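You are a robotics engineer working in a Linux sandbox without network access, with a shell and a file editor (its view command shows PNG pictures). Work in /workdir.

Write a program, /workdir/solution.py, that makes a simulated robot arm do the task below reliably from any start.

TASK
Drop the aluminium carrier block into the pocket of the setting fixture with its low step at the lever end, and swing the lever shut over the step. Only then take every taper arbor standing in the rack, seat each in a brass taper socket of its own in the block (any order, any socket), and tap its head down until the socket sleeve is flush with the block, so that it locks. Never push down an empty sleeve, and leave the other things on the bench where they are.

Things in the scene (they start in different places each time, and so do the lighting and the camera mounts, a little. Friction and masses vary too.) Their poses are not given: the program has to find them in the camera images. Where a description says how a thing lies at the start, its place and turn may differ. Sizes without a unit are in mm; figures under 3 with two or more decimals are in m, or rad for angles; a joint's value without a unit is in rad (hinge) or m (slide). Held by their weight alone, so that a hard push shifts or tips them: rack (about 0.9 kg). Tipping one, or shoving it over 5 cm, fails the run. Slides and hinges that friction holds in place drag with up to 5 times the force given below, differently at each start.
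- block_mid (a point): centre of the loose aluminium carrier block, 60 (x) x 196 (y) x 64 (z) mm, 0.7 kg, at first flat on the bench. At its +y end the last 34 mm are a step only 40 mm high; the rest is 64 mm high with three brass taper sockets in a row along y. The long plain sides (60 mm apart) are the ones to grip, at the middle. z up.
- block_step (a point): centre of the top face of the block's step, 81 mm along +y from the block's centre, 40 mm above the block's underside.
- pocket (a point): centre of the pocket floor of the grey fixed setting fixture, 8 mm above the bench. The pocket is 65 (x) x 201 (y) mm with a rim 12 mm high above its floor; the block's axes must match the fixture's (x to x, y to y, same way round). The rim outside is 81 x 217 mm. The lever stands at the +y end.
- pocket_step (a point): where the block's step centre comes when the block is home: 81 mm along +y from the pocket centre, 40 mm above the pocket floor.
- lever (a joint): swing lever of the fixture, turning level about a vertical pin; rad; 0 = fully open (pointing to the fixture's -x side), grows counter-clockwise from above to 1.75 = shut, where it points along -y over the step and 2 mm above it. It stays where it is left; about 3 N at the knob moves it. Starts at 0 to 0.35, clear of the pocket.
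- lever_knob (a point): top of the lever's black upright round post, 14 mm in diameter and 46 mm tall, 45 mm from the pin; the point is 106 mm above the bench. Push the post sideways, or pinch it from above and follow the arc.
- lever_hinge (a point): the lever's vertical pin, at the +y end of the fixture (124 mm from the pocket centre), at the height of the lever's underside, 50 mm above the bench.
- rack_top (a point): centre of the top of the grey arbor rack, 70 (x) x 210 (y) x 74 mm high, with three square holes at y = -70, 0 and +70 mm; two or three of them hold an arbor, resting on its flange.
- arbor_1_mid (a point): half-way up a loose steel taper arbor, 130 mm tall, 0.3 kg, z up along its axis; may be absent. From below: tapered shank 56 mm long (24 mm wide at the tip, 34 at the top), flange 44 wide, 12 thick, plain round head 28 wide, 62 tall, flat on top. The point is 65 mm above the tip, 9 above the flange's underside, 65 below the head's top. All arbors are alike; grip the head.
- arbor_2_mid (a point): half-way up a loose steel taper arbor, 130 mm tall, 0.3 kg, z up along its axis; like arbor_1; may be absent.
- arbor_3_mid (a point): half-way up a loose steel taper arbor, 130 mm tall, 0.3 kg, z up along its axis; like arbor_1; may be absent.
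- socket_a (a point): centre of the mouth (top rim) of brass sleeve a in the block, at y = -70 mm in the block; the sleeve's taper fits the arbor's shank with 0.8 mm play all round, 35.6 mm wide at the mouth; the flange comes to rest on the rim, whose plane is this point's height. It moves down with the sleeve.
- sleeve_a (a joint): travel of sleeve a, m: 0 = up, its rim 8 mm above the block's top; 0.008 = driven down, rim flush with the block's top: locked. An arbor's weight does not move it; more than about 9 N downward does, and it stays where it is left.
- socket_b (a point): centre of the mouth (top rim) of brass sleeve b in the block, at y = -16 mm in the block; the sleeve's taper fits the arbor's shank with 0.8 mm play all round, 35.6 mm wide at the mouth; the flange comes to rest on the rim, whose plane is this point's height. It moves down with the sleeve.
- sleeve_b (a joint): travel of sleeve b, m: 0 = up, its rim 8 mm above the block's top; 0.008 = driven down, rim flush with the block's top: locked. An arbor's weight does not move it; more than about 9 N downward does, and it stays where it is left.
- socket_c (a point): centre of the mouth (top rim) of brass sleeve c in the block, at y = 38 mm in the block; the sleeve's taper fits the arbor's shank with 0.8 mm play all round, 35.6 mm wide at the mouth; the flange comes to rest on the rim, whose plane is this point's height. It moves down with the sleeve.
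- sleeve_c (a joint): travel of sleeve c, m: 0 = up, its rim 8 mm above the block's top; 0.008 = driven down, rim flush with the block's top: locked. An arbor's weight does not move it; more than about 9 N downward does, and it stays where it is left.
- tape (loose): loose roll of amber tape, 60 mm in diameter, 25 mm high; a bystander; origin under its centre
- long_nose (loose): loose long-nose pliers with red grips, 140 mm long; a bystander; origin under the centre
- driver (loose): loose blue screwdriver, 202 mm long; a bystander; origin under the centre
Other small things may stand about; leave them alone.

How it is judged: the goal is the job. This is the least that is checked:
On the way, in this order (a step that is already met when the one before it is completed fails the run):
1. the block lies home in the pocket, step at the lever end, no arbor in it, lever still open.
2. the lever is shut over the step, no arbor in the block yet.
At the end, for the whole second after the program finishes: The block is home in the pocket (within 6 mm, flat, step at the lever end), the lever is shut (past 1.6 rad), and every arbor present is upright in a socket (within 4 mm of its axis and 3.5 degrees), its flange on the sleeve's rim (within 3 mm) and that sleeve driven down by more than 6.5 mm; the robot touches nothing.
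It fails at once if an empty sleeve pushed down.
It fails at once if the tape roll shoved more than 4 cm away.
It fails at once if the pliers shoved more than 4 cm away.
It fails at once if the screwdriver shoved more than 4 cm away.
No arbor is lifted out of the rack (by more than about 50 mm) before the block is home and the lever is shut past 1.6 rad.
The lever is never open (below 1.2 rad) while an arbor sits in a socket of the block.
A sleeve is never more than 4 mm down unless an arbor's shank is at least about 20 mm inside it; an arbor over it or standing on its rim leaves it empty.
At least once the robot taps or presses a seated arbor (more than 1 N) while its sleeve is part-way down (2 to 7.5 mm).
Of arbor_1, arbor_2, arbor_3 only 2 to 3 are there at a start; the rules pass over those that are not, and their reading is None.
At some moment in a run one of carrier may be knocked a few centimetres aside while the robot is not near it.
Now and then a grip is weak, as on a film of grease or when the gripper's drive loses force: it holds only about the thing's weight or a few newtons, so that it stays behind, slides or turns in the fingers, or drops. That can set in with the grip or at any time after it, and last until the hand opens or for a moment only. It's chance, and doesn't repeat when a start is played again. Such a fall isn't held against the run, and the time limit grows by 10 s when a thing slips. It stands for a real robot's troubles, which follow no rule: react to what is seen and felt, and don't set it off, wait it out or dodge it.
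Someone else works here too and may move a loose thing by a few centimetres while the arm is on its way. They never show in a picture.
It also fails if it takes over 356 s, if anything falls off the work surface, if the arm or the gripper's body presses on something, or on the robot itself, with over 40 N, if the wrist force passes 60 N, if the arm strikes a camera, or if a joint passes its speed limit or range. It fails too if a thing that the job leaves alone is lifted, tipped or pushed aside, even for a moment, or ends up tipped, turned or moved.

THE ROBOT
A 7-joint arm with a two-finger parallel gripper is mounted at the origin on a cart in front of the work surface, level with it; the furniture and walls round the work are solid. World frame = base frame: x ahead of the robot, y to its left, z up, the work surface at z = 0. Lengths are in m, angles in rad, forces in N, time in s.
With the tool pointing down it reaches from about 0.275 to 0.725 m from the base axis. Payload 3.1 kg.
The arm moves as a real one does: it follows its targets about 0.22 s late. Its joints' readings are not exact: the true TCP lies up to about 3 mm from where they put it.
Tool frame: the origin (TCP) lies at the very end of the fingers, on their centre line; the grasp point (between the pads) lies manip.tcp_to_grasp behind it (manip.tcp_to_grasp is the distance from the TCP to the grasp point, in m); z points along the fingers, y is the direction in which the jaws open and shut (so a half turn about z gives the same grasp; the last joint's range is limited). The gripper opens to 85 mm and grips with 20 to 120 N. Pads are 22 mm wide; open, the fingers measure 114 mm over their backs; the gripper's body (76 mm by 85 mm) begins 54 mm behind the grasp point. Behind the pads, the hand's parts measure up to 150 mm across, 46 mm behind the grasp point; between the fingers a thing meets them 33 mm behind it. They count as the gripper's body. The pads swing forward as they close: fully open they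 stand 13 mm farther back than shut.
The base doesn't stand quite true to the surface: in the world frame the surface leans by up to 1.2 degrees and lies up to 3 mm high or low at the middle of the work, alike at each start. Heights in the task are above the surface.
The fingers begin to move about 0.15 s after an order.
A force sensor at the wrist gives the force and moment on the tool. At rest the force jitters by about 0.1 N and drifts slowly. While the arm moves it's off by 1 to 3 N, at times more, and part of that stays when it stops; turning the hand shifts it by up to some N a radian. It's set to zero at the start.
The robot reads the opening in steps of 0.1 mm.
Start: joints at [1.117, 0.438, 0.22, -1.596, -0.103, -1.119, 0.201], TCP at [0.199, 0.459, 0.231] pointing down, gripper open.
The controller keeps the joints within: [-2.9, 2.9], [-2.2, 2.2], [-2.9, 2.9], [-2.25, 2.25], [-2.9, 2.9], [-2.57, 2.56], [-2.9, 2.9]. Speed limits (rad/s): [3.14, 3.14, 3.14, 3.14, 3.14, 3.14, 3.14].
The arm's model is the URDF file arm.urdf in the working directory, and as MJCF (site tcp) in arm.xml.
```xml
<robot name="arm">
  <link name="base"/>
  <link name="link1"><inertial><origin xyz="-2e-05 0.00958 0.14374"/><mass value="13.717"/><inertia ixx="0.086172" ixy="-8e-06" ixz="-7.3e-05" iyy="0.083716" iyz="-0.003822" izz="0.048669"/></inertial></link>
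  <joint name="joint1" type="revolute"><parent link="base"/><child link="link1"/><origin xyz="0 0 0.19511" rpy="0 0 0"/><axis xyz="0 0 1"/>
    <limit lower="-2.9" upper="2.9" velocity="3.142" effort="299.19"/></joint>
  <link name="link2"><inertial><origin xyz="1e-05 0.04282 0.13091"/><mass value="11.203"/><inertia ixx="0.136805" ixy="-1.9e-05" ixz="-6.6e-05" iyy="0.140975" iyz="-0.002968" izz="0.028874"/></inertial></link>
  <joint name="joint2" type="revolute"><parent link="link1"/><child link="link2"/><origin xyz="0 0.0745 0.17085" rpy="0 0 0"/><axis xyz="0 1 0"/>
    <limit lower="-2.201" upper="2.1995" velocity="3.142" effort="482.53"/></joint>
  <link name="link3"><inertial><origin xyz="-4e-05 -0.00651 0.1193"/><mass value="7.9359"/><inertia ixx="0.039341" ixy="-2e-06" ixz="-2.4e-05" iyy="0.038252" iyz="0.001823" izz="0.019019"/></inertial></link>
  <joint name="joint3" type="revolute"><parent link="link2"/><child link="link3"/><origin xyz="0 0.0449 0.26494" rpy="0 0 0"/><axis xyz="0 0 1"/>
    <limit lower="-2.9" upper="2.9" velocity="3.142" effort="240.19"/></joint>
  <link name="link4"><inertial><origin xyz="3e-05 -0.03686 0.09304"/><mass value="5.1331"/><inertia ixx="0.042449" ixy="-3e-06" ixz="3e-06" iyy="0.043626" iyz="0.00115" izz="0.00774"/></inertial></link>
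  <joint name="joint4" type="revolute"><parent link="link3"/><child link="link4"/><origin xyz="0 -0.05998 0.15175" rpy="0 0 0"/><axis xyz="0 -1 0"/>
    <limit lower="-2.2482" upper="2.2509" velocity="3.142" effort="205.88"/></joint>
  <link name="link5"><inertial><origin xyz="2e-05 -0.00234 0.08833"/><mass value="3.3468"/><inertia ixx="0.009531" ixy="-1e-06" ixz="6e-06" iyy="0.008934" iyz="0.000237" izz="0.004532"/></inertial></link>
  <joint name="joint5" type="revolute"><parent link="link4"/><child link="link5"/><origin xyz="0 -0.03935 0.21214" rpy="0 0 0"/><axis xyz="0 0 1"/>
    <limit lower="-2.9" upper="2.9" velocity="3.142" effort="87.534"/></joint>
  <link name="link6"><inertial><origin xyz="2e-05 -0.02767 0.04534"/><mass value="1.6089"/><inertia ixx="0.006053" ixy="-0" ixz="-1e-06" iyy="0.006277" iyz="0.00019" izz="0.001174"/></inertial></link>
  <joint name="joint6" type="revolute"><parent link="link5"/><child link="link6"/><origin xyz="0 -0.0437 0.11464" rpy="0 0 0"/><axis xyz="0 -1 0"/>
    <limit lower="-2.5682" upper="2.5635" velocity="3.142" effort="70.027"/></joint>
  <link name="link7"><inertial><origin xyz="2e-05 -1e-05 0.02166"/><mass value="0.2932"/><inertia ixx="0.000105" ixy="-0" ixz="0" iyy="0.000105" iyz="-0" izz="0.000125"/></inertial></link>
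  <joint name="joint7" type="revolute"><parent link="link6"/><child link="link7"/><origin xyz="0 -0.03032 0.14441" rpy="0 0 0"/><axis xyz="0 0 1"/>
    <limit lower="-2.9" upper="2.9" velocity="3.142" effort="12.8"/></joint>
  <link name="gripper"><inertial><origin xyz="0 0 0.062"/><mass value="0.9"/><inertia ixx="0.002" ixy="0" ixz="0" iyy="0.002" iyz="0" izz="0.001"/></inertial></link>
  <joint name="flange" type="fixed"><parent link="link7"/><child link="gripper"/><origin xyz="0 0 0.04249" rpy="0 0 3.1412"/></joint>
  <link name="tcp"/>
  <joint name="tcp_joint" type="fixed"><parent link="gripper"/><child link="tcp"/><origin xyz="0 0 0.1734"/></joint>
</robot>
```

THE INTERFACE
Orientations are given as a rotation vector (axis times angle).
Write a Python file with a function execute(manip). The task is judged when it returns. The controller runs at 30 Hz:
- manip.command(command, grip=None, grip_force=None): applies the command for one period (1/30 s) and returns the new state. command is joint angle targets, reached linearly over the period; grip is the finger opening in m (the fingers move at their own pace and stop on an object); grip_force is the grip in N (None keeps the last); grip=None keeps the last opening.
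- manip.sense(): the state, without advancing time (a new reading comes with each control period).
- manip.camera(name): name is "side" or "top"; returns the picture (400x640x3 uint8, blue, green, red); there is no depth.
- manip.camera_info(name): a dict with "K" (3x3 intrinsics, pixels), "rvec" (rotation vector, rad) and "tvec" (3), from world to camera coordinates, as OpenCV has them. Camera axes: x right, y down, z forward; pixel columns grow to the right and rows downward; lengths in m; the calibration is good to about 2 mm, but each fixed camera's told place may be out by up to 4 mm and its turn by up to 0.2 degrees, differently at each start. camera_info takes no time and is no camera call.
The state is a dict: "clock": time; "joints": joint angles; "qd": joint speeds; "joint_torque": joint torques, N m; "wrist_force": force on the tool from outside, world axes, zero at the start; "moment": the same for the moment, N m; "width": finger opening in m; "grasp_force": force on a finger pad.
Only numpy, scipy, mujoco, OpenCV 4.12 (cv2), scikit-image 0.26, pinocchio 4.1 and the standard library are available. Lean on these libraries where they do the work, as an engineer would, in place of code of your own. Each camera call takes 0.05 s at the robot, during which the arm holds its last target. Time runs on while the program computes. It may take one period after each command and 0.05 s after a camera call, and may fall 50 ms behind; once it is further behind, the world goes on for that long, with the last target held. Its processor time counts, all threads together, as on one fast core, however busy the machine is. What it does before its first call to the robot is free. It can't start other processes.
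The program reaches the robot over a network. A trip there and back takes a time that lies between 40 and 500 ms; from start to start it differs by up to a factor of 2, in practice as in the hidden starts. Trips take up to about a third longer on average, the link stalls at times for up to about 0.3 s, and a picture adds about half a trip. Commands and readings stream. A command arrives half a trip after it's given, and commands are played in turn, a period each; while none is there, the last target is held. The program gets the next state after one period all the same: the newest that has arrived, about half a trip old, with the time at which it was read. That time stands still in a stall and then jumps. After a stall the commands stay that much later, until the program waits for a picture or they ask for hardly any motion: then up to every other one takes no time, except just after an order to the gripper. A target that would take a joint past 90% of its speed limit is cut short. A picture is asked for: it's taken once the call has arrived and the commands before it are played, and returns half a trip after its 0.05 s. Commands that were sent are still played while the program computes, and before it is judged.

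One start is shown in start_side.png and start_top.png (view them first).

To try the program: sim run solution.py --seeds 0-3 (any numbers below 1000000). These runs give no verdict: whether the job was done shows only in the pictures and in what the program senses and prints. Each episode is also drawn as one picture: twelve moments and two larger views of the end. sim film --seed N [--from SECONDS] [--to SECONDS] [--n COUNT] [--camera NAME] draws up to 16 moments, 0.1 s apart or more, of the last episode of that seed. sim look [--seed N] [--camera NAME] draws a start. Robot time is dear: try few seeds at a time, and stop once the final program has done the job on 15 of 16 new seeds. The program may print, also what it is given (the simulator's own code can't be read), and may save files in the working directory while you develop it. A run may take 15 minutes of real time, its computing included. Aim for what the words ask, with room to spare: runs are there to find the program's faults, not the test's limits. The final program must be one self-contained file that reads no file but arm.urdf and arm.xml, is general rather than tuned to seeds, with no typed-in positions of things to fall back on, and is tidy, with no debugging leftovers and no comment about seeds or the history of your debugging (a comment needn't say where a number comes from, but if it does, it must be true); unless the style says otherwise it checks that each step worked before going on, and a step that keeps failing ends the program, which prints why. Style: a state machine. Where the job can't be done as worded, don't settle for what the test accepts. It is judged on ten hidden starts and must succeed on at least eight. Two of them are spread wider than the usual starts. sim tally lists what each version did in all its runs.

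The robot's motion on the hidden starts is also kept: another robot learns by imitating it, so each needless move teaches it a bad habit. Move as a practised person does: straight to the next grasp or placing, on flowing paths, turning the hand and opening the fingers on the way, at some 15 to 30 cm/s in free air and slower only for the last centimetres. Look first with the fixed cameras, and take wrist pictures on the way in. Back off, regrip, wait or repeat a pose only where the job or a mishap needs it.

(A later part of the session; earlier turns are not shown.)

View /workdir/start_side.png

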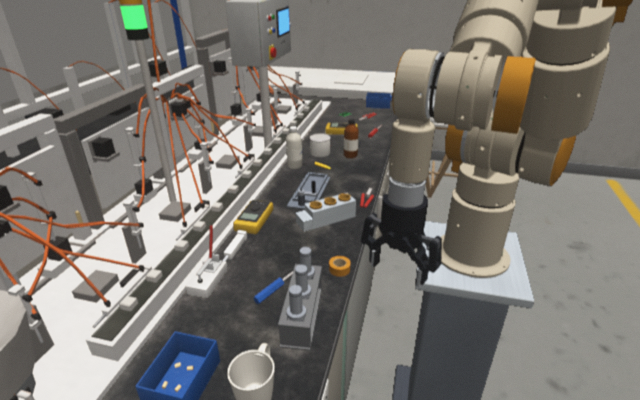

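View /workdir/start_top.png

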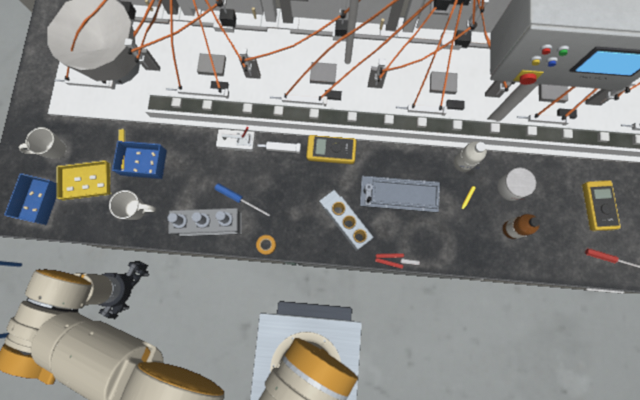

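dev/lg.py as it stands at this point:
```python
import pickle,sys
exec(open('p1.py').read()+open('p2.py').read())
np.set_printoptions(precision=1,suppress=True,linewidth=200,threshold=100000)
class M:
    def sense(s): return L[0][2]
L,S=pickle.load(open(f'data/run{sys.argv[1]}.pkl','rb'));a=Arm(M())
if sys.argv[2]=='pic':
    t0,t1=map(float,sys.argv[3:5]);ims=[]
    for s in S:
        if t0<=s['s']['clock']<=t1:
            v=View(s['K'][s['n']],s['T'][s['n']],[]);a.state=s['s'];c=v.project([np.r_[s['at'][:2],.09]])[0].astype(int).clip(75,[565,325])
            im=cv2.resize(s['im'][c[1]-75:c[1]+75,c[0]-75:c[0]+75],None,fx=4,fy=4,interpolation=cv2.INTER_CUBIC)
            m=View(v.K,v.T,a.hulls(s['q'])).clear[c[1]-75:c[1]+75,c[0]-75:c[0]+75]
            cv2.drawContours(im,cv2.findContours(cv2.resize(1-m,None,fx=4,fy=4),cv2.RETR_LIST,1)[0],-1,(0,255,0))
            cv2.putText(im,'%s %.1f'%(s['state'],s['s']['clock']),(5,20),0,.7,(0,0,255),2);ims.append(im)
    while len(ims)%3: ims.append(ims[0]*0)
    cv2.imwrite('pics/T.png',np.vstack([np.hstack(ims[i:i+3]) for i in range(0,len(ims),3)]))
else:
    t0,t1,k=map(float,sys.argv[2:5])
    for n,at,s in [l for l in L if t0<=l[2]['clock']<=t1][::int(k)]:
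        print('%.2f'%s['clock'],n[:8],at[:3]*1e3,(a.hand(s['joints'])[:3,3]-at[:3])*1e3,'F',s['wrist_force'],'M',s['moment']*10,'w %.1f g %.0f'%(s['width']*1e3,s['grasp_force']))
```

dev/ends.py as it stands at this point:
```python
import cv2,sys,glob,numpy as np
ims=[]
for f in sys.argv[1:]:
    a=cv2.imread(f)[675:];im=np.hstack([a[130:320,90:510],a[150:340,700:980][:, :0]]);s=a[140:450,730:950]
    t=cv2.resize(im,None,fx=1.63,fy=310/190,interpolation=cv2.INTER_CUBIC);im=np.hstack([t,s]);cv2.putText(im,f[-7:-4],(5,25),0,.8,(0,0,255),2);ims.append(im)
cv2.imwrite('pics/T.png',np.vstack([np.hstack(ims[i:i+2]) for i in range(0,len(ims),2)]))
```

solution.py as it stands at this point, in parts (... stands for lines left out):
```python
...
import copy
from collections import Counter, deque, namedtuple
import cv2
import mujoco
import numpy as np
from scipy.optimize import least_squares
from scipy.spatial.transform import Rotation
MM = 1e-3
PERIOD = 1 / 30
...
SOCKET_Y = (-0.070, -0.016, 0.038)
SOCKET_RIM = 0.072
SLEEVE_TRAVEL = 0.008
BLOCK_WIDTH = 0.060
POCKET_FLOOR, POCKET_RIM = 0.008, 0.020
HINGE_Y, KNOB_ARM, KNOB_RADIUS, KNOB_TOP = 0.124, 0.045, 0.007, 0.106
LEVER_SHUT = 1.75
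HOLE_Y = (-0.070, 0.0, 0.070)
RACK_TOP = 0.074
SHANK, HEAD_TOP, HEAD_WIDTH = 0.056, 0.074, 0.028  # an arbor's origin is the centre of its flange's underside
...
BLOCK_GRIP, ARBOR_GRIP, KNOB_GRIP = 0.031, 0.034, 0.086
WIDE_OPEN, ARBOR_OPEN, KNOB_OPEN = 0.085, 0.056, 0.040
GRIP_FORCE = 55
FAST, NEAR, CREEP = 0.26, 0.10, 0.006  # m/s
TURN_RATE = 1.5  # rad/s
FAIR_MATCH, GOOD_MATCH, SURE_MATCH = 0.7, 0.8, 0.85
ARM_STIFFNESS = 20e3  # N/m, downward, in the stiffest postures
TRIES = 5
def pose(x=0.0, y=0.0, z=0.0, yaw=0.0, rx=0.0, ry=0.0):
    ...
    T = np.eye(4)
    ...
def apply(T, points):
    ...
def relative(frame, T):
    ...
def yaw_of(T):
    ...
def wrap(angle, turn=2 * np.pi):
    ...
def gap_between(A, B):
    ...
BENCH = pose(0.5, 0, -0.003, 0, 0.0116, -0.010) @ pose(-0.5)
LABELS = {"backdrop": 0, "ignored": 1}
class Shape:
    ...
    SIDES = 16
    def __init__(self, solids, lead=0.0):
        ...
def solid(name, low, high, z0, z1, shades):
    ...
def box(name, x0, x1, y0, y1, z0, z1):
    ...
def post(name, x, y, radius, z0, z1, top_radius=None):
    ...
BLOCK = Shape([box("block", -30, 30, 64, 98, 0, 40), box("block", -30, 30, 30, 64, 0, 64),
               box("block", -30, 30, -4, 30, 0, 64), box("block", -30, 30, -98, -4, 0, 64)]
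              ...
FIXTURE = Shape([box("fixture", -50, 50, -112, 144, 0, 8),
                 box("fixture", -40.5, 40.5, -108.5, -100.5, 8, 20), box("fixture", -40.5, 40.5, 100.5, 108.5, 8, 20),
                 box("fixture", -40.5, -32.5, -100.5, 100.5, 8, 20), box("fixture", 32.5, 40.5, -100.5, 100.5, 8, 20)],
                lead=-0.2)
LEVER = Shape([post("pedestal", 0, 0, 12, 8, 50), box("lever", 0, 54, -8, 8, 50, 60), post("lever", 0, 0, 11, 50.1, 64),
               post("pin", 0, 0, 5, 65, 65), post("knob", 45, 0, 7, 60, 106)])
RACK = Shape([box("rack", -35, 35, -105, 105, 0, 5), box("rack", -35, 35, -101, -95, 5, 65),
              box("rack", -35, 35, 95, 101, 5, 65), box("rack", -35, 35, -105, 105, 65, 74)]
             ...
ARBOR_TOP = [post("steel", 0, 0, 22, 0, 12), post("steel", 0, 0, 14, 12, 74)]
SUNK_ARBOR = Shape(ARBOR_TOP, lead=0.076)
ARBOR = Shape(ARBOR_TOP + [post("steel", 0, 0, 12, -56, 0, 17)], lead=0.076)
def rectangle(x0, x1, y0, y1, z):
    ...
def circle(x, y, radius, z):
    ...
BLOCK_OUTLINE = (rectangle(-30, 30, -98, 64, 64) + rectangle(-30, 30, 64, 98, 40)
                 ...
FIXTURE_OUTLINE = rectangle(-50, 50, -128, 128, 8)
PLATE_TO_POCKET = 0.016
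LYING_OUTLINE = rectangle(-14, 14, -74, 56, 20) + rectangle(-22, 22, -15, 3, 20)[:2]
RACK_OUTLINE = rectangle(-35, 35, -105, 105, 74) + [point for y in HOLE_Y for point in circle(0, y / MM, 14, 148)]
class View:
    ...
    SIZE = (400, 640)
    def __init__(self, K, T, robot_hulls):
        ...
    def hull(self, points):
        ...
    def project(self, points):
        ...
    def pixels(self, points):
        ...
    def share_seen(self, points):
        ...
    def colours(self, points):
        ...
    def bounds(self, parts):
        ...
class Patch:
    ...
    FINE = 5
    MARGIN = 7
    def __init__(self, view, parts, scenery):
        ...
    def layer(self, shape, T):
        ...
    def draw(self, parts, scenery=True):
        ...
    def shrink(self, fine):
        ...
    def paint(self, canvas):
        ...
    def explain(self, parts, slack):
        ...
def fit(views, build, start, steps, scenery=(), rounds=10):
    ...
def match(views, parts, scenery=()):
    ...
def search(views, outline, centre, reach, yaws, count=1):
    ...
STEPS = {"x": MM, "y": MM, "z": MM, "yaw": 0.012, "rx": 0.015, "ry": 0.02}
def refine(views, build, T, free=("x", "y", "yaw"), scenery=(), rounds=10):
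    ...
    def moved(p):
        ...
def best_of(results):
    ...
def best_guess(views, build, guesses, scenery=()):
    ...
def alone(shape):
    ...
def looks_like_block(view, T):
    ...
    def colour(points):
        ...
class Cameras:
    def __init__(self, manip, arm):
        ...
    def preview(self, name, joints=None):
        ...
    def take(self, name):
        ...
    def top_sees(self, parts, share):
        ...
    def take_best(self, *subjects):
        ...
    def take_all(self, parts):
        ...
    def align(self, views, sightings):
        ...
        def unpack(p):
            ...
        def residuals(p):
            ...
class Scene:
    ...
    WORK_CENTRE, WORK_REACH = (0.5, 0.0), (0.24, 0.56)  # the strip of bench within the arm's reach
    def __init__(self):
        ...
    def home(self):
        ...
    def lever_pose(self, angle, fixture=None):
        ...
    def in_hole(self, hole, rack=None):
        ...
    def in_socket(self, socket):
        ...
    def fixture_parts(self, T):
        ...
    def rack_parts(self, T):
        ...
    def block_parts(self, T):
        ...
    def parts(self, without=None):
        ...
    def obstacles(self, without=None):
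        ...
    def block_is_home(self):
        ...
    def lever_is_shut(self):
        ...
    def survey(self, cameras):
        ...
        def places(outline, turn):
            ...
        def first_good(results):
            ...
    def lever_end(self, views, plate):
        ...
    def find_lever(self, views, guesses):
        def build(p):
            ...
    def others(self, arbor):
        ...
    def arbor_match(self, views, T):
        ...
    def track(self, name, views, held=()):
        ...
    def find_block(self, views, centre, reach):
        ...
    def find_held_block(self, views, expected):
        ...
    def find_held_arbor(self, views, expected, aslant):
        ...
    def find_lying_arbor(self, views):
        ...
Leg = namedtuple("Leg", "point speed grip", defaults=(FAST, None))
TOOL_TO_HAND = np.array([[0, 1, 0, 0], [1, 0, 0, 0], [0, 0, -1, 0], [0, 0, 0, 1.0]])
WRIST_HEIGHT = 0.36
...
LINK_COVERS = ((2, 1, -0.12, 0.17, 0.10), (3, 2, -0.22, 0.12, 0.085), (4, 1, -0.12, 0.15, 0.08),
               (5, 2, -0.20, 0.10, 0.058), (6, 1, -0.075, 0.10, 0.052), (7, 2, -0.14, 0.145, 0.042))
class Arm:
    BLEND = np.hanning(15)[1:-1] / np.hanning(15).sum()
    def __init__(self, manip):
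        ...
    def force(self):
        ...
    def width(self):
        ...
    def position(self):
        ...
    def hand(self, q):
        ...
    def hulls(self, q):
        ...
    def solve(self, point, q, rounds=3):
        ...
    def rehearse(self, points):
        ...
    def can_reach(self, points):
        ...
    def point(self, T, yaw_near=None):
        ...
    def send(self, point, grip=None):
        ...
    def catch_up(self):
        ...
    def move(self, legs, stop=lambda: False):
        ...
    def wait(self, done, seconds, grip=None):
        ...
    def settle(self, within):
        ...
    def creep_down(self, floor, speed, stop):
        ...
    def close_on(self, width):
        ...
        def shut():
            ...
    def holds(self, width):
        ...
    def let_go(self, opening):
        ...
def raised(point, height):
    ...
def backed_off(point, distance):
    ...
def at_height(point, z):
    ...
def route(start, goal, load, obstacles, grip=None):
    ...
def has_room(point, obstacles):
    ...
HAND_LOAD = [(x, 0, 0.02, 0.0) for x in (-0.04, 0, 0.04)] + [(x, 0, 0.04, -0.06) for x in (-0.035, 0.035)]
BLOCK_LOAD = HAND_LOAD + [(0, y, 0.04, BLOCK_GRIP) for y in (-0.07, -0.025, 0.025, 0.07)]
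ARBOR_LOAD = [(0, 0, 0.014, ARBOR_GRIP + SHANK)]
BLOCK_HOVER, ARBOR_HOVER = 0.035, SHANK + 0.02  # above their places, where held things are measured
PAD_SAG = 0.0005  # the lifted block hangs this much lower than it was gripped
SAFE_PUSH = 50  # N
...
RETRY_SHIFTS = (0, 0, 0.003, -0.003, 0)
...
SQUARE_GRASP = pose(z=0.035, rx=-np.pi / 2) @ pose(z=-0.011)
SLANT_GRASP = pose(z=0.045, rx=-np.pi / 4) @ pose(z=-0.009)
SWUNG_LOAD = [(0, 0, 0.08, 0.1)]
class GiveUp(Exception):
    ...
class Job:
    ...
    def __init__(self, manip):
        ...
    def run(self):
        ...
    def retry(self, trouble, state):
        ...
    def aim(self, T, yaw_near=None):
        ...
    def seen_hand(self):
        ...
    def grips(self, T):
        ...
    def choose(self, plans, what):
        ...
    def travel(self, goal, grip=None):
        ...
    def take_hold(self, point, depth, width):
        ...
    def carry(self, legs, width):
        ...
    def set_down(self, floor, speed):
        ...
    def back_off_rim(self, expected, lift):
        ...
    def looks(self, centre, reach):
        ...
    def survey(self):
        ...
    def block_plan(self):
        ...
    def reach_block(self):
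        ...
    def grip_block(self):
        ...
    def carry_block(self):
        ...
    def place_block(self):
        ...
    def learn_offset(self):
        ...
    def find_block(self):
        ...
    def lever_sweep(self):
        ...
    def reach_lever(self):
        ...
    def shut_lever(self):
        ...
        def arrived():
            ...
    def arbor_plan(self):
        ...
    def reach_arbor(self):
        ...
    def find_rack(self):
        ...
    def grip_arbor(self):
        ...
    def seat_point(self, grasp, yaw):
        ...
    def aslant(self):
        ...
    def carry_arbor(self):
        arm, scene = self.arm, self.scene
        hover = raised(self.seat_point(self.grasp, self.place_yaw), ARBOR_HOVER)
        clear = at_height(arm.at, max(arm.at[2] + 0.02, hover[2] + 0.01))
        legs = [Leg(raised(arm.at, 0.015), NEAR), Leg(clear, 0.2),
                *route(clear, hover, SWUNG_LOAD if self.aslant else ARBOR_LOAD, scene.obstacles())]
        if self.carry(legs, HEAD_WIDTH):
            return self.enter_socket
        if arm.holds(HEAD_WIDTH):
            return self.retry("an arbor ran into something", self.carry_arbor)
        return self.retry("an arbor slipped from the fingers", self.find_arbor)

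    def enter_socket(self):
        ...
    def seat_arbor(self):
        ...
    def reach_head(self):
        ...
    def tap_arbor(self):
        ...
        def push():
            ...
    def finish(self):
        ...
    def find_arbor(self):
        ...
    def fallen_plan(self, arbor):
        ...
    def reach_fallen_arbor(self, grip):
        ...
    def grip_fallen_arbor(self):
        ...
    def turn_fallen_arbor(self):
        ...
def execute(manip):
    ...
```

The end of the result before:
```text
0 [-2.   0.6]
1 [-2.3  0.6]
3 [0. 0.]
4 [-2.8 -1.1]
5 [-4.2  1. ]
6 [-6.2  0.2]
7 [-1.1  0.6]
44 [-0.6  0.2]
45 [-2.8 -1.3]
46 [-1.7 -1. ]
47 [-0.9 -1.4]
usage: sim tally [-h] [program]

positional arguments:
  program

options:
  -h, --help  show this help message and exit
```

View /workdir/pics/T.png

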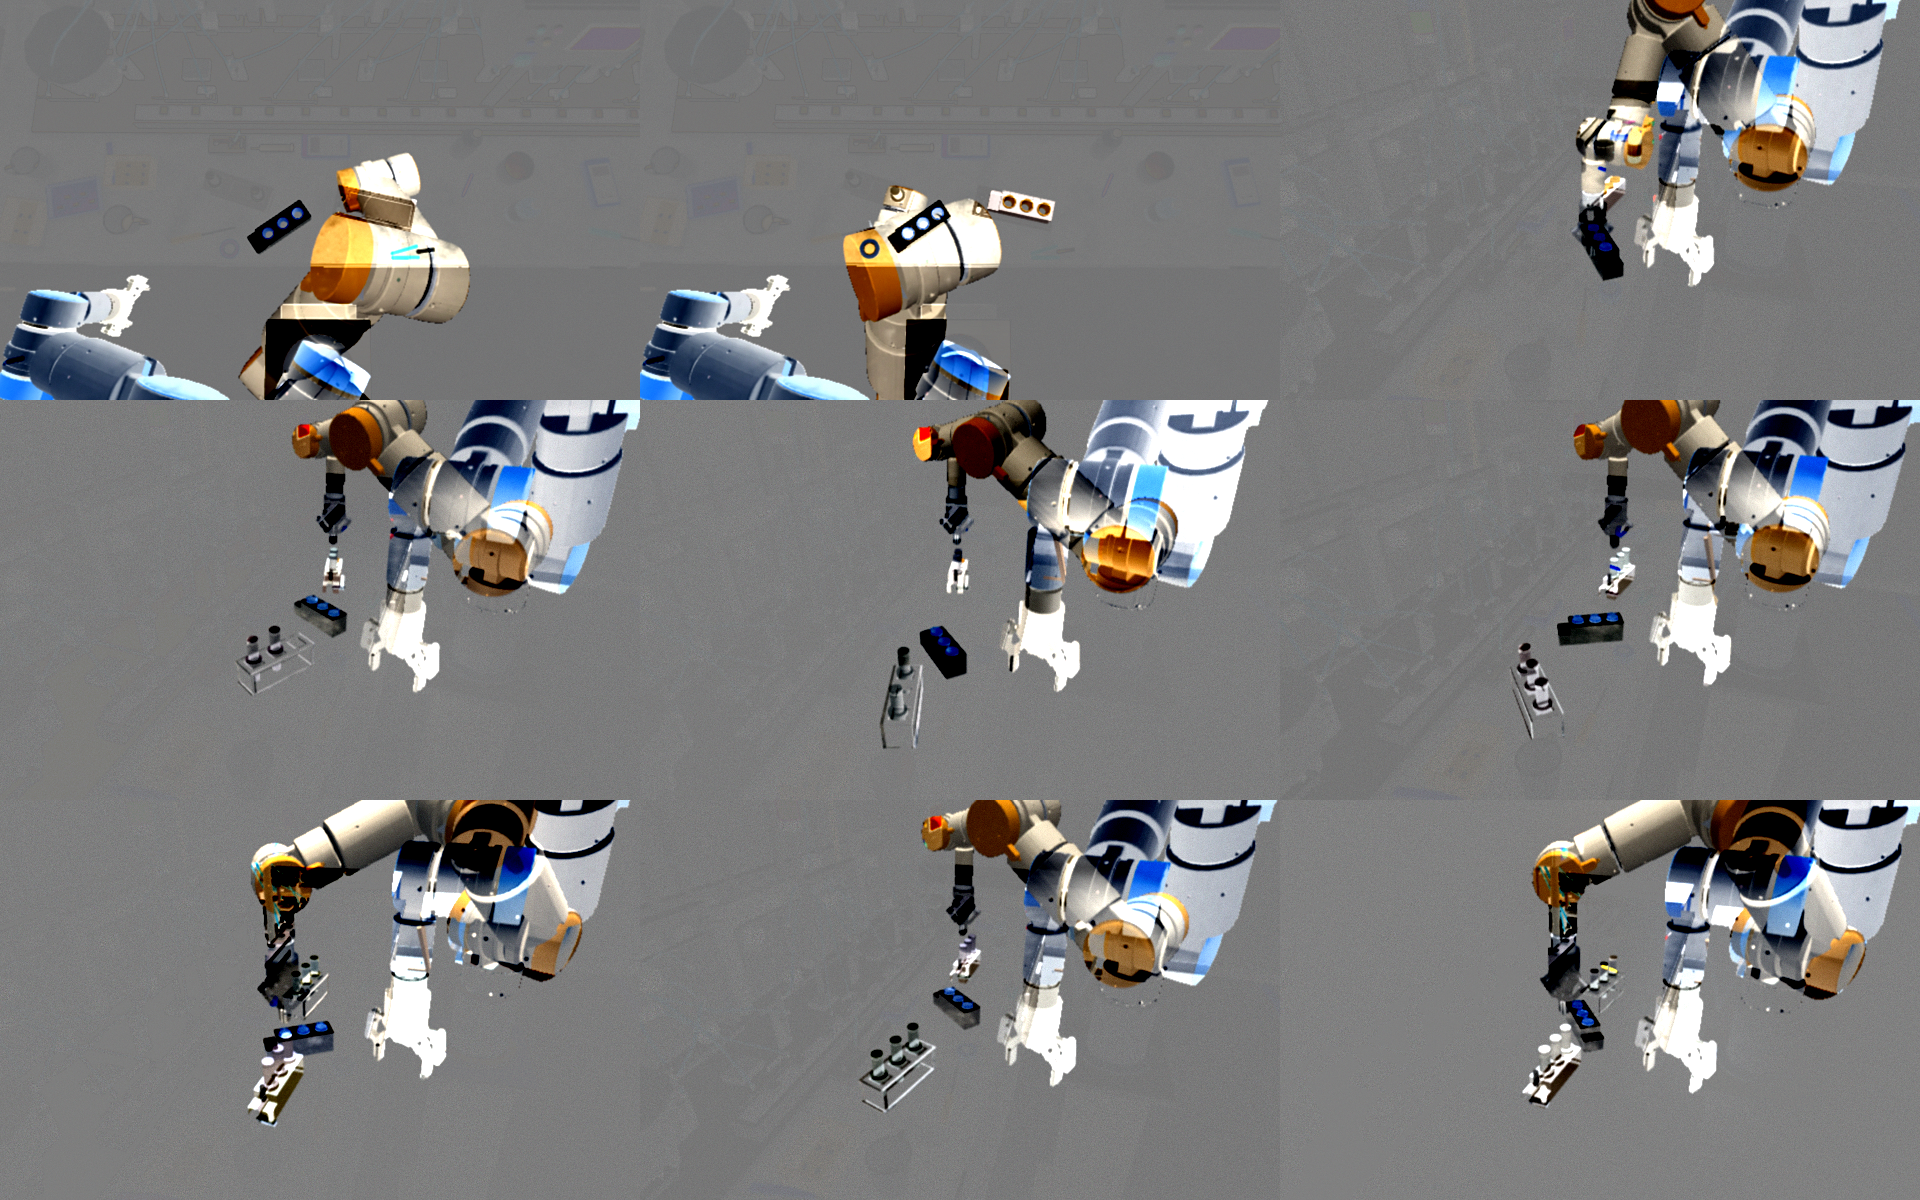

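```bash
cd /workdir/dev; cp ../arm.xml .; python lg.py 6 40.8 42.3 2; echo; python lg.py 5 37.9 39.3 2; echo;  python lg.py 45 22.6 24.2 2
```

```text
40.84 grip_arb [547.2 315.8 108. ] [0.2 0.3 0.8] F [-0.3  0.1 -0.1] M [ 0.   0.2 -0.2] w 42.8 g 0
40.92 grip_arb [547.2 315.8 108. ] [0.3 0.2 0.6] F [ 1.6 -0.9  1.4] M [-1.7 -3.9 -0.2] w 30.3 g 1
40.99 grip_arb [547.2 315.8 108. ] [0.5 0.1 0.8] F [-0.1  0.2  2.4] M [ 1.6  0.4 -0.1] w 26.8 g 54
41.06 grip_arb [547.2 315.8 108. ] [0.5 0.1 0.8] F [ 0.1 -0.1  1.6] M [-0.3 -0.3 -0.3] w 26.8 g 55
41.13 carry_ar [547.2 315.8 108.1] [0.5 0.1 0.7] F [-0.4  0.4  2.9] M [1.1 1.2 0.1] w 26.8 g 55
41.18 carry_ar [547.2 315.8 109. ] [ 0.5  0.1 -0.2] F [-0.3  0.   3.7] M [-0.   0.9 -0. ] w 26.8 g 55
41.26 carry_ar [547.2 315.8 111.5] [ 0.5  0.1 -2.7] F [-0.6  0.8  6.8] M [ 2.5  2.1 -0.2] w 26.8 g 55
41.33 carry_ar [547.2 315.8 116.4] [ 0.5  0.1 -7.6] F [-0.6  0.6  8.8] M [ 1.8  2.  -0.3] w 26.8 g 55
41.40 carry_ar [547.2 315.8 124.2] [  0.5   0.  -15.4] F [-0.8  0.8  8.9] M [ 2.8  2.6 -0.4] w 26.8 g 55
41.46 carry_ar [547.2 315.8 134.5] [  0.5   0.  -25.7] F [-0.7  0.7  8.8] M [ 2.   2.1 -0.3] w 26.8 g 55
41.53 carry_ar [547.2 315.8 146.6] [  0.5   0.  -37.8] F [-0.9  0.8  8.7] M [ 2.3  2.5 -0.1] w 26.8 g 55
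41.59 carry_ar [547.2 315.8 159.7] [  0.5   0.  -50.9] F [0.5 1.1 7.5] M [ 2.9 -0.7 -0.4] w 26.8 g 55
41.65 carry_ar [547.2 315.5 172.7] [ -0.5  -0.4 -63.8] F [ 7.  -0.5 -4. ] M [ -0.5 -16.1  -0.4] w 26.8 g 54
41.73 carry_ar [547.2 313.2 184.4] [ -4.5   0.3 -71.7] F [ 1.8  0.1 -6. ] M [-0.5 -4.2 -0.1] w 26.8 g 54
41.80 carry_ar [547.3 307.1 193.2] [ -5.    8.  -68.9] F [-1.   0.8 -3.5] M [ 0.9  1.4 -0. ] w 26.8 g 54
41.84 carry_ar [547.4 296.1 198.4] [ -3.7  19.7 -65.7] F [ 0.9  0.2 -4. ] M [-0.1 -0.2  0. ] w 26.8 g 54
41.93 carry_ar [547.6 281.2 200.7] [ -2.2  35.8 -49.7] F [-0.4  0.5 -3.9] M [-0.2 -0.6 -0.1] w 26.8 g 54
42.00 carry_ar [547.8 264.3 201.4] [ -3.1  53.3 -38.6] F [-0.4 -0.5 -4.1] M [ 0.5  0.4 -0.1] w 26.8 g 54
42.06 carry_ar [548.1 247.  201.9] [ -3.7  69.9 -29.3] F [-1.5  0.5 -2.8] M [ 1.4  0.4 -0.1] w 26.8 g 54
42.12 carry_ar [548.3 229.6 202.4] [ -3.2  82.7 -19.5] F [-3.1  0.2 -3. ] M [0.4 2.7 0.1] w 26.8 g 54
42.20 carry_ar [548.5 212.3 202.9] [ 0.2 90.3 -9.8] F [ 1.1  1.3 -2.7] M [ 2.2 -1.6 -0.1] w 26.8 g 54
42.26 carry_ar [548.8 195.  203.4] [-0.3 95.3 -5.9] F [ 1.   2.2 -2.8] M [ 1.2 -0.9 -0. ] w 26.8 g 54

37.91 grip_arb [ 558.3 -131.9  108. ] [-0.  -0.5  0.5] F [-0.1 -0.6  0.1] M [-0.7  0.3  0.1] w 52.5 g 0
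37.97 grip_arb [ 558.3 -131.9  108. ] [ 0.  -0.4  0.4] F [ 0.  -0.6  0.2] M [-0.6  0.2  0.1] w 44.0 g 0
38.05 grip_arb [ 558.3 -131.9  108. ] [ 0.1 -0.2  0.3] F [-0.1 -0.4  0.1] M [-0.5  0.1  0.1] w 31.5 g 0
38.12 grip_arb [ 558.3 -131.9  108. ] [ 0.3 -0.3  0.5] F [ 1.1 -0.8 -0.9] M [-1.6 -1.8  0.1] w 26.8 g 54
38.17 grip_arb [ 558.3 -131.9  108. ] [ 0.3 -0.3  0.4] F [-0.4 -0.3  2.8] M [-0.2  0.8 -0.1] w 26.8 g 55
38.24 carry_ar [ 558.3 -131.9  108.1] [ 0.3 -0.3  0.3] F [-0.5 -0.2  4. ] M [0.4 1.1 0.1] w 26.8 g 55
38.32 carry_ar [ 558.3 -131.9  109. ] [ 0.2 -0.3 -0.6] F [-0.4 -0.3  3.6] M [0.1 1.  0. ] w 26.8 g 55
38.38 carry_ar [ 558.3 -131.9  111.5] [ 0.2 -0.3 -3.1] F [-0.4 -0.3  3.3] M [ 0.1  1.  -0.2] w 26.8 g 55
38.45 carry_ar [ 558.3 -131.9  116.4] [ 0.3 -0.3 -8. ] F [-0.3 -0.4  3.2] M [-0.1  0.8 -0.1] w 26.8 g 55
38.51 carry_ar [ 558.3 -131.9  124.2] [  0.3  -0.3 -15.7] F [-0.4 -0.3  3.1] M [-0.   0.8  0. ] w 26.8 g 55
38.58 carry_ar [ 558.3 -131.9  134.5] [  0.2  -0.3 -26.1] F [-0.4 -0.4  3.1] M [-0.1  0.7  0. ] w 26.8 g 55
38.65 carry_ar [ 558.3 -131.9  146.6] [  0.3  -0.3 -38.2] F [-0.3 -0.4  3.1] M [-0.   0.7  0.1] w 26.8 g 55
38.71 carry_ar [ 558.3 -131.9  159.7] [  0.2  -0.3 -51.2] F [-0.4 -0.3  3.1] M [ 0.1  0.8 -0.1] w 26.8 g 55
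38.78 carry_ar [ 558.3 -131.6  172.7] [ -0.7  -0.1 -64.2] F [ 1.1 -1.3 -1.1] M [-1.9 -3.5  0. ] w 26.8 g 54
38.83 carry_ar [ 558.  -129.4  184.3] [ -2.3  -1.3 -75.1] F [ 3.5 -2.4 -6.6] M [ -3.4 -10.4   0. ] w 26.8 g 54
38.91 carry_ar [ 557.2 -123.3  192.8] [ -3.6  -6.9 -75.4] F [-0.5 -0.5 -4.7] M [-0.5  0.2  0.1] w 26.8 g 54
38.96 carry_ar [ 555.7 -112.5  197.4] [ -1.5 -18.3 -72. ] F [-1.  -0.2 -5.1] M [-0.9  1.1  0. ] w 26.8 g 55
39.03 carry_ar [553.7 -97.7 199. ] [  3.1 -32.9 -59.3] F [ 0.9 -0.8 -4.4] M [-0.7 -0.6  0.1] w 26.8 g 55
39.11 carry_ar [551.4 -80.9 198.9] [  6.4 -49.2 -45.2] F [-0.4 -1.8 -2.2] M [-0.8 -0.1  0.2] w 26.8 g 55
39.18 carry_ar [549.1 -63.7 198.5] [  8.5 -66.2 -31.6] F [-0.6 -0.8 -3. ] M [-0.8  0.  -0. ] w 26.8 g 55
39.25 carry_ar [546.8 -46.5 198.1] [ 10.4 -81.9 -20.4] F [-0.2 -2.1 -1.5] M [-2.3  0.4  0. ] w 26.8 g 55

22.62 grip_arb [525.7 307.7 108. ] [-0.1  0.1  1.4] F [-0.2  0.5 -0. ] M [-0.3  0.  -0.4] w 56.0 g 0
22.68 grip_arb [525.7 307.7 108. ] [0.  0.2 1. ] F [-0.1  0.4  0.1] M [-0.3  0.1 -0.3] w 50.1 g 0
22.75 grip_arb [525.7 307.7 108. ] [0.1 0.2 0.8] F [-0.3  0.5  0. ] M [-0.4 -0.1 -0.2] w 40.3 g 0
22.82 grip_arb [525.7 307.7 108. ] [0.5 0.3 0.6] F [1.8 0.5 0.3] M [ 0.3 -3.1 -0.2] w 29.0 g 0
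22.88 grip_arb [525.7 307.7 108. ] [0.4 0.2 0.9] F [-0.9  0.8  2.1] M [ 0.5  0.1 -0.2] w 26.8 g 54
22.95 grip_arb [525.7 307.7 108. ] [0.4 0.2 0.8] F [-0.7  1.   2.2] M [ 0.9  0.8 -0.1] w 26.8 g 55
23.02 carry_ar [525.7 307.7 108.1] [0.5 0.2 0.7] F [-1.   1.1  3.5] M [ 1.1  1.7 -0.2] w 26.8 g 55
23.08 carry_ar [525.7 307.7 109. ] [ 0.5  0.2 -0.2] F [-1.2  1.1  4.6] M [ 1.   2.1 -0.2] w 26.8 g 55
23.16 carry_ar [525.7 307.7 111.5] [ 0.5  0.2 -2.7] F [-1.3  1.8  8.7] M [ 2.5  2.6 -0.3] w 26.8 g 55
23.23 carry_ar [525.7 307.7 116.4] [ 0.5  0.2 -7.6] F [-1.5  1.9  9.2] M [ 2.8  2.8 -0.2] w 26.8 g 55
23.29 carry_ar [525.7 307.7 124.2] [  0.5   0.2 -15.4] F [-1.4  1.9  9.2] M [ 2.9  2.9 -0.2] w 26.8 g 55
23.35 carry_ar [525.7 307.7 134.5] [  0.5   0.2 -25.7] F [-1.5  1.8  9.1] M [ 2.6  2.8 -0.1] w 26.8 g 55
23.43 carry_ar [525.7 307.7 146.6] [  0.5   0.2 -37.8] F [-1.5  1.8  9.1] M [ 2.8  2.8 -0.3] w 26.8 g 55
23.48 carry_ar [525.7 307.7 159.7] [  0.5   0.2 -50.9] F [-1.1  1.9  8.9] M [ 3.1  2.  -0.3] w 26.8 g 55
23.55 carry_ar [525.7 307.3 172.7] [ -1.3  -0.2 -63.7] F [ 4.4  2.5 -2.6] M [ 2.8 -7.6 -0.3] w 26.8 g 54
23.62 carry_ar [525.8 305.1 184.4] [ -5.2   0.7 -71.3] F [-0.6  0.6 -5.2] M [-0.4 -0.6 -0.2] w 26.8 g 54
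23.69 carry_ar [526.2 299.  193.2] [ -4.5   7.4 -68. ] F [ 1.1  1.2 -3.9] M [-0.6  0.2 -0.3] w 26.8 g 54
23.75 carry_ar [526.8 288.  198.4] [ -3.2  19.6 -61.5] F [ 0.7  1.6 -2.7] M [-0.2 -0.6 -0.2] w 26.8 g 54
23.82 carry_ar [527.6 273.1 200.7] [ -3.3  35.9 -50.6] F [-0.7  1.4 -2.8] M [ 0.1 -0.6 -0.2] w 26.8 g 54
23.88 carry_ar [528.6 256.2 201.5] [ -4.6  53.1 -39.4] F [-0.2  0.6 -2.2] M [ 0.1 -0.2 -0.2] w 26.8 g 54
23.95 carry_ar [529.5 238.9 202. ] [ -5.7  69.3 -28.5] F [-0.1  2.3 -1.9] M [ 1.3  0.3 -0.2] w 26.8 g 54
24.01 carry_ar [530.5 221.6 202.6] [ -6.   82.5 -19.9] F [-2.   2.  -2.2] M [ 0.3  1.3 -0.2] w 26.8 g 54
24.08 carry_ar [531.5 204.3 203.1] [ -3.2  91.1 -10.4] F [-0.5  1.5 -1. ] M [ 1.5 -0.9 -0.4] w 26.8 g 54
24.15 carry_ar [532.4 187.  203.6] [-3.7 95.3 -6. ] F [-0.1  1.4 -1.8] M [ 1.3 -1.  -0.3] w 26.8 g 54
```

```bash
cd /workdir; cp solution.py dev/solution_v8.py; python - <<'E'
s=open('solution.py').read()
a="        legs = [Leg(raised(arm.at, 0.015), NEAR), Leg(clear, 0.2),\n"
assert s.count(a)==1
s=s.replace(a,"        # The hand swerves if it starts up briskly, and a shank still snug in its hole would drag the rack along.\n        legs = [Leg(raised(arm.at, 0.006), NEAR / 5), Leg(raised(arm.at, 0.018), 0.07), Leg(clear, 0.2),\n")
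open('solution.py','w').write(s)
E
sim run solution.py --seeds 200-203 | tee dev/a.txt; sim tally | tail -1
```

```text
seed 200: ran (79.97 s, 2.58 s of it while the program computed)
  peaks (forces smoothed over 0.04 s; joint_speed as a share of its limit): {'wrist_N': 23.03, 'joint_speed': 0.48}
  printed:
    6.8 s: the block slipped from the fingers.
    Done: 3 arbors locked, lever at 1.76 rad.
seed 201: ran (72.84 s, 1.32 s of it while the program computed)
  peaks (forces smoothed over 0.04 s; joint_speed as a share of its limit): {'wrist_N': 20.63, 'joint_speed': 0.48}; upsets: ['carrier knocked at 42.3 s']
  printed:
    Done: 3 arbors locked, lever at 1.76 rad.
seed 202: ran (73.23 s, 1.26 s of it while the program computed)
  peaks (forces smoothed over 0.04 s; joint_speed as a share of its limit): {'wrist_N': 23.21, 'joint_speed': 0.47}; upsets: ['carrier knocked at 21.2 s']
  printed:
    Done: 3 arbors locked, lever at 1.76 rad.
seed 203: ran (69.95 s, 3.02 s of it while the program computed)
  peaks (forces smoothed over 0.04 s; joint_speed as a share of its limit): {'wrist_N': 20.07, 'joint_speed': 0.48}; upsets: ['carrier was moved 23 mm at 4.1 s', 'carrier knocked at 30.2 s']
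  printed:
    7.7 s: the block slipped from the fingers.
    35.3 s: an arbor slipped from the fingers.
    Done: 2 arbors locked, lever at 1.76 rad.
seed 200 drawn, picture: /workdir/pics/film_101_200.png
seed 201 drawn, picture: /workdir/pics/film_101_201.png
seed 202 drawn, picture: /workdir/pics/film_101_202.png
seed 203 drawn, picture: /workdir/pics/film_101_203.png
4 run
version 9, solution.py as it stands: 4 runs, on seeds 200-203; peak wrist force 23 N, highest fall 0 mm, largest shift of a thing to be left alone 7 mm
```

```bash
cd /workdir; sim run solution.py --seeds 204-215 | tee dev/b.txt | grep -v drawn; sim tally | tail -1; python dev/ends.py $(cat dev/a.txt dev/b.txt | awk '/drawn/{print $NF}')
```

View /workdir/pics/T.png

```text
seed 204: ran (72.21 s, 1.29 s of it while the program computed)
  peaks (forces smoothed over 0.04 s; joint_speed as a share of its limit): {'wrist_N': 24.7, 'joint_speed': 0.54}; upsets: ['carrier knocked at 54.8 s']
  printed:
    Done: 3 arbors locked, lever at 1.75 rad.
seed 205: ran (81.98 s, 2.5 s of it while the program computed)
  peaks (forces smoothed over 0.04 s; joint_speed as a share of its limit): {'wrist_N': 22.03, 'joint_speed': 0.54}; upsets: ['carrier was moved 21 mm at 4.2 s', 'carrier knocked at 56.5 s']
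  printed:
    69.1 s: an arbor caught on the rim.
    72.0 s: an arbor caught on the rim.
    Done: 3 arbors locked, lever at 1.75 rad.
seed 206: ran (69.54 s, 1.48 s of it while the program computed)
  peaks (forces smoothed over 0.04 s; joint_speed as a share of its limit): {'wrist_N': 20.87, 'joint_speed': 0.53}; upsets: ['carrier was moved 22 mm at 3.4 s', 'carrier knocked at 56.6 s']
  printed:
    Done: 3 arbors locked, lever at 1.76 rad.
seed 207: ran (57.65 s, 1.51 s of it while the program computed)
  peaks (forces smoothed over 0.04 s; joint_speed as a share of its limit): {'wrist_N': 23.8, 'joint_speed': 0.53}; upsets: ['carrier was moved 16 mm at 3.6 s', 'carrier knocked at 19.8 s']
  printed:
    Done: 2 arbors locked, lever at 1.75 rad.
seed 208: ran (73.14 s, 1.49 s of it while the program computed)
  peaks (forces smoothed over 0.04 s; joint_speed as a share of its limit): {'wrist_N': 27.12, 'joint_speed': 0.48}; upsets: ['carrier knocked at 43.7 s']
  printed:
    Done: 3 arbors locked, lever at 1.75 rad.
seed 209: ran (73.29 s, 1.97 s of it while the program computed)
  peaks (forces smoothed over 0.04 s; joint_speed as a share of its limit): {'wrist_N': 20.23, 'joint_speed': 0.54}
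  printed:
    Done: 3 arbors locked, lever at 1.77 rad.
seed 210: ran (71.2 s, 1.79 s of it while the program computed)
  peaks (forces smoothed over 0.04 s; joint_speed as a share of its limit): {'wrist_N': 23.97, 'joint_speed': 0.55}; upsets: ['carrier was moved 23 mm at 3.8 s', 'carrier knocked at 20.7 s']
  printed:
    Done: 3 arbors locked, lever at 1.76 rad.
seed 211: ran (54.53 s, 1.35 s of it while the program computed)
  peaks (forces smoothed over 0.04 s; joint_speed as a share of its limit): {'wrist_N': 22.54, 'joint_speed': 0.52}; upsets: ['carrier was moved 22 mm at 3.8 s', 'carrier knocked at 20.3 s']
  printed:
    Done: 2 arbors locked, lever at 1.76 rad.
seed 212: ran (57.9 s, 1.69 s of it while the program computed)
  peaks (forces smoothed over 0.04 s; joint_speed as a share of its limit): {'wrist_N': 26.02, 'joint_speed': 0.54}
  printed:
    40.4 s: an arbor slipped from the fingers.
    Done: 2 arbors locked, lever at 1.75 rad.
seed 213: ran (69.85 s, 1.59 s of it while the program computed)
  peaks (forces smoothed over 0.04 s; joint_speed as a share of its limit): {'wrist_N': 22.01, 'joint_speed': 0.53}
  printed:
    Done: 3 arbors locked, lever at 1.76 rad.
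seed 214: ran (73.03 s, 1.61 s of it while the program computed)
  peaks (forces smoothed over 0.04 s; joint_speed as a share of its limit): {'wrist_N': 23.06, 'joint_speed': 0.47}; upsets: ['carrier was moved 24 mm at 3.5 s', 'carrier knocked at 22.0 s']
  printed:
    Done: 3 arbors locked, lever at 1.75 rad.
seed 215: ran (78.47 s, 1.72 s of it while the program computed)
  peaks (forces smoothed over 0.04 s; joint_speed as a share of its limit): {'wrist_N': 25.03, 'joint_speed': 0.58}; upsets: ['carrier was moved 25 mm at 3.1 s', 'carrier knocked at 41.3 s']
  printed:
    42.4 s: an arbor slipped from the fingers.
    Done: 3 arbors locked, lever at 1.76 rad.
12 run
version 9, solution.py as it stands: 16 runs, on seeds 200-215; peak wrist force 27 N, highest fall 0 mm, largest shift of a thing to be left alone 13 mm
```

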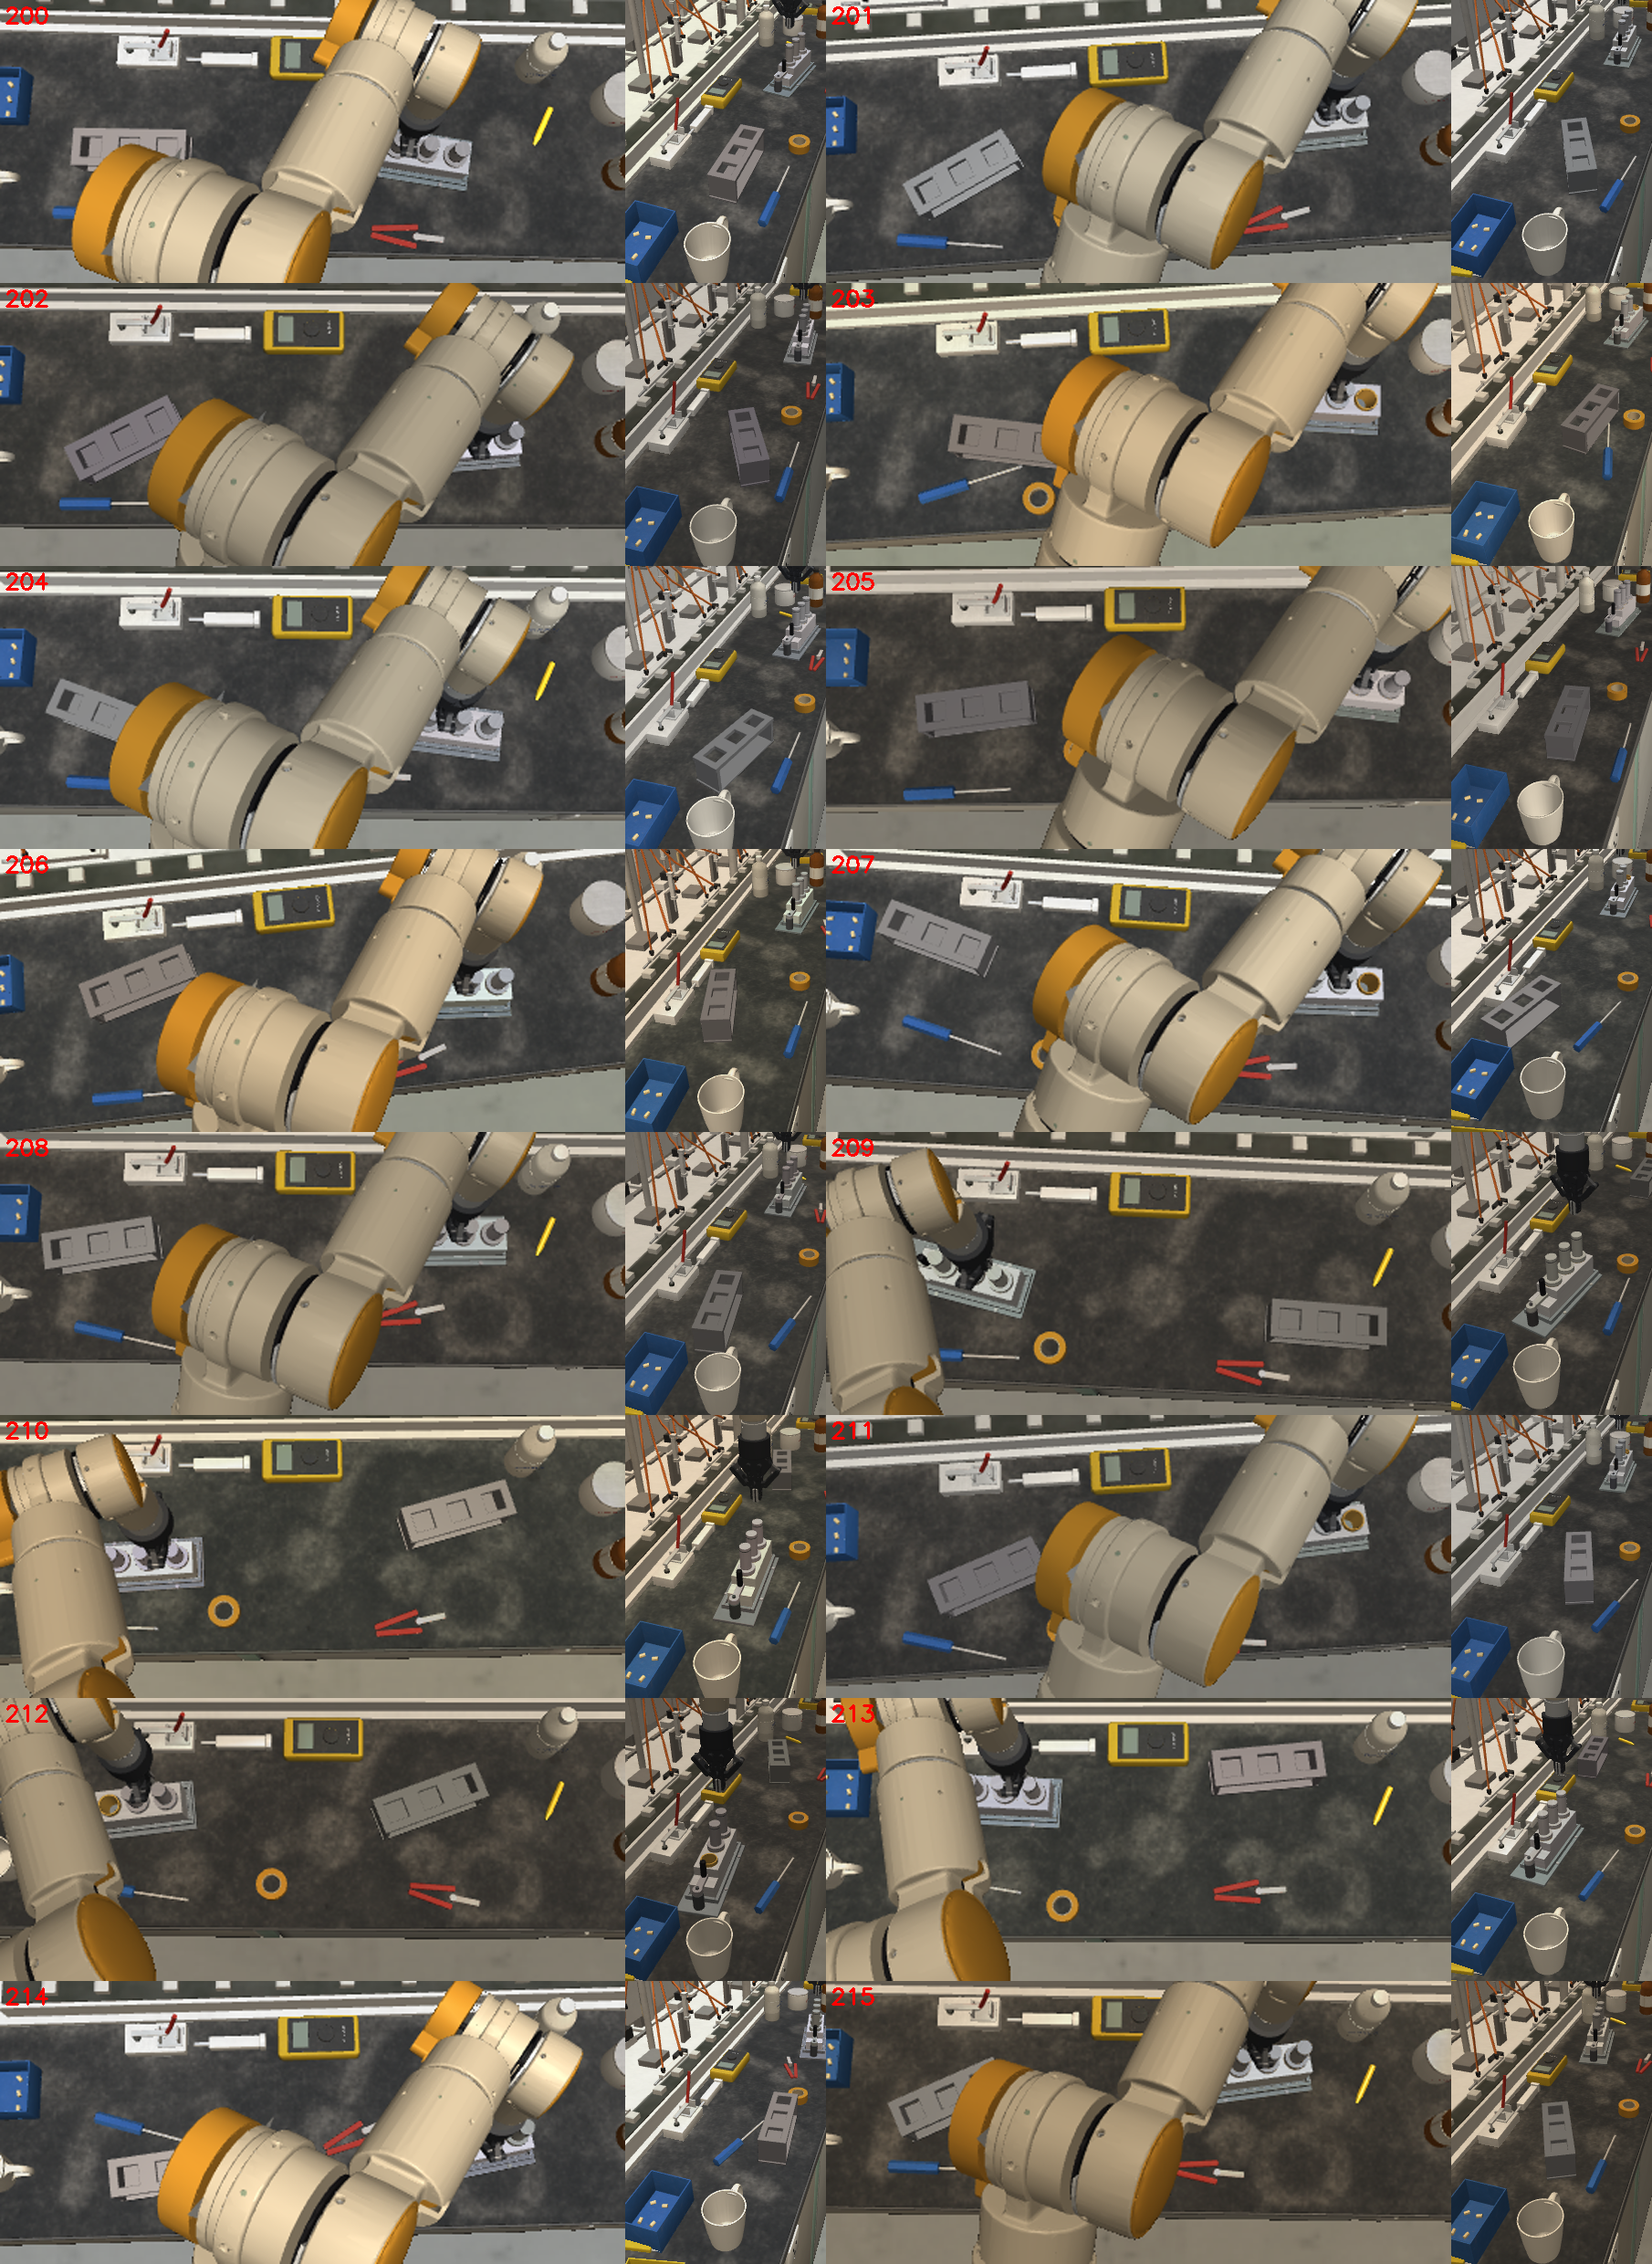

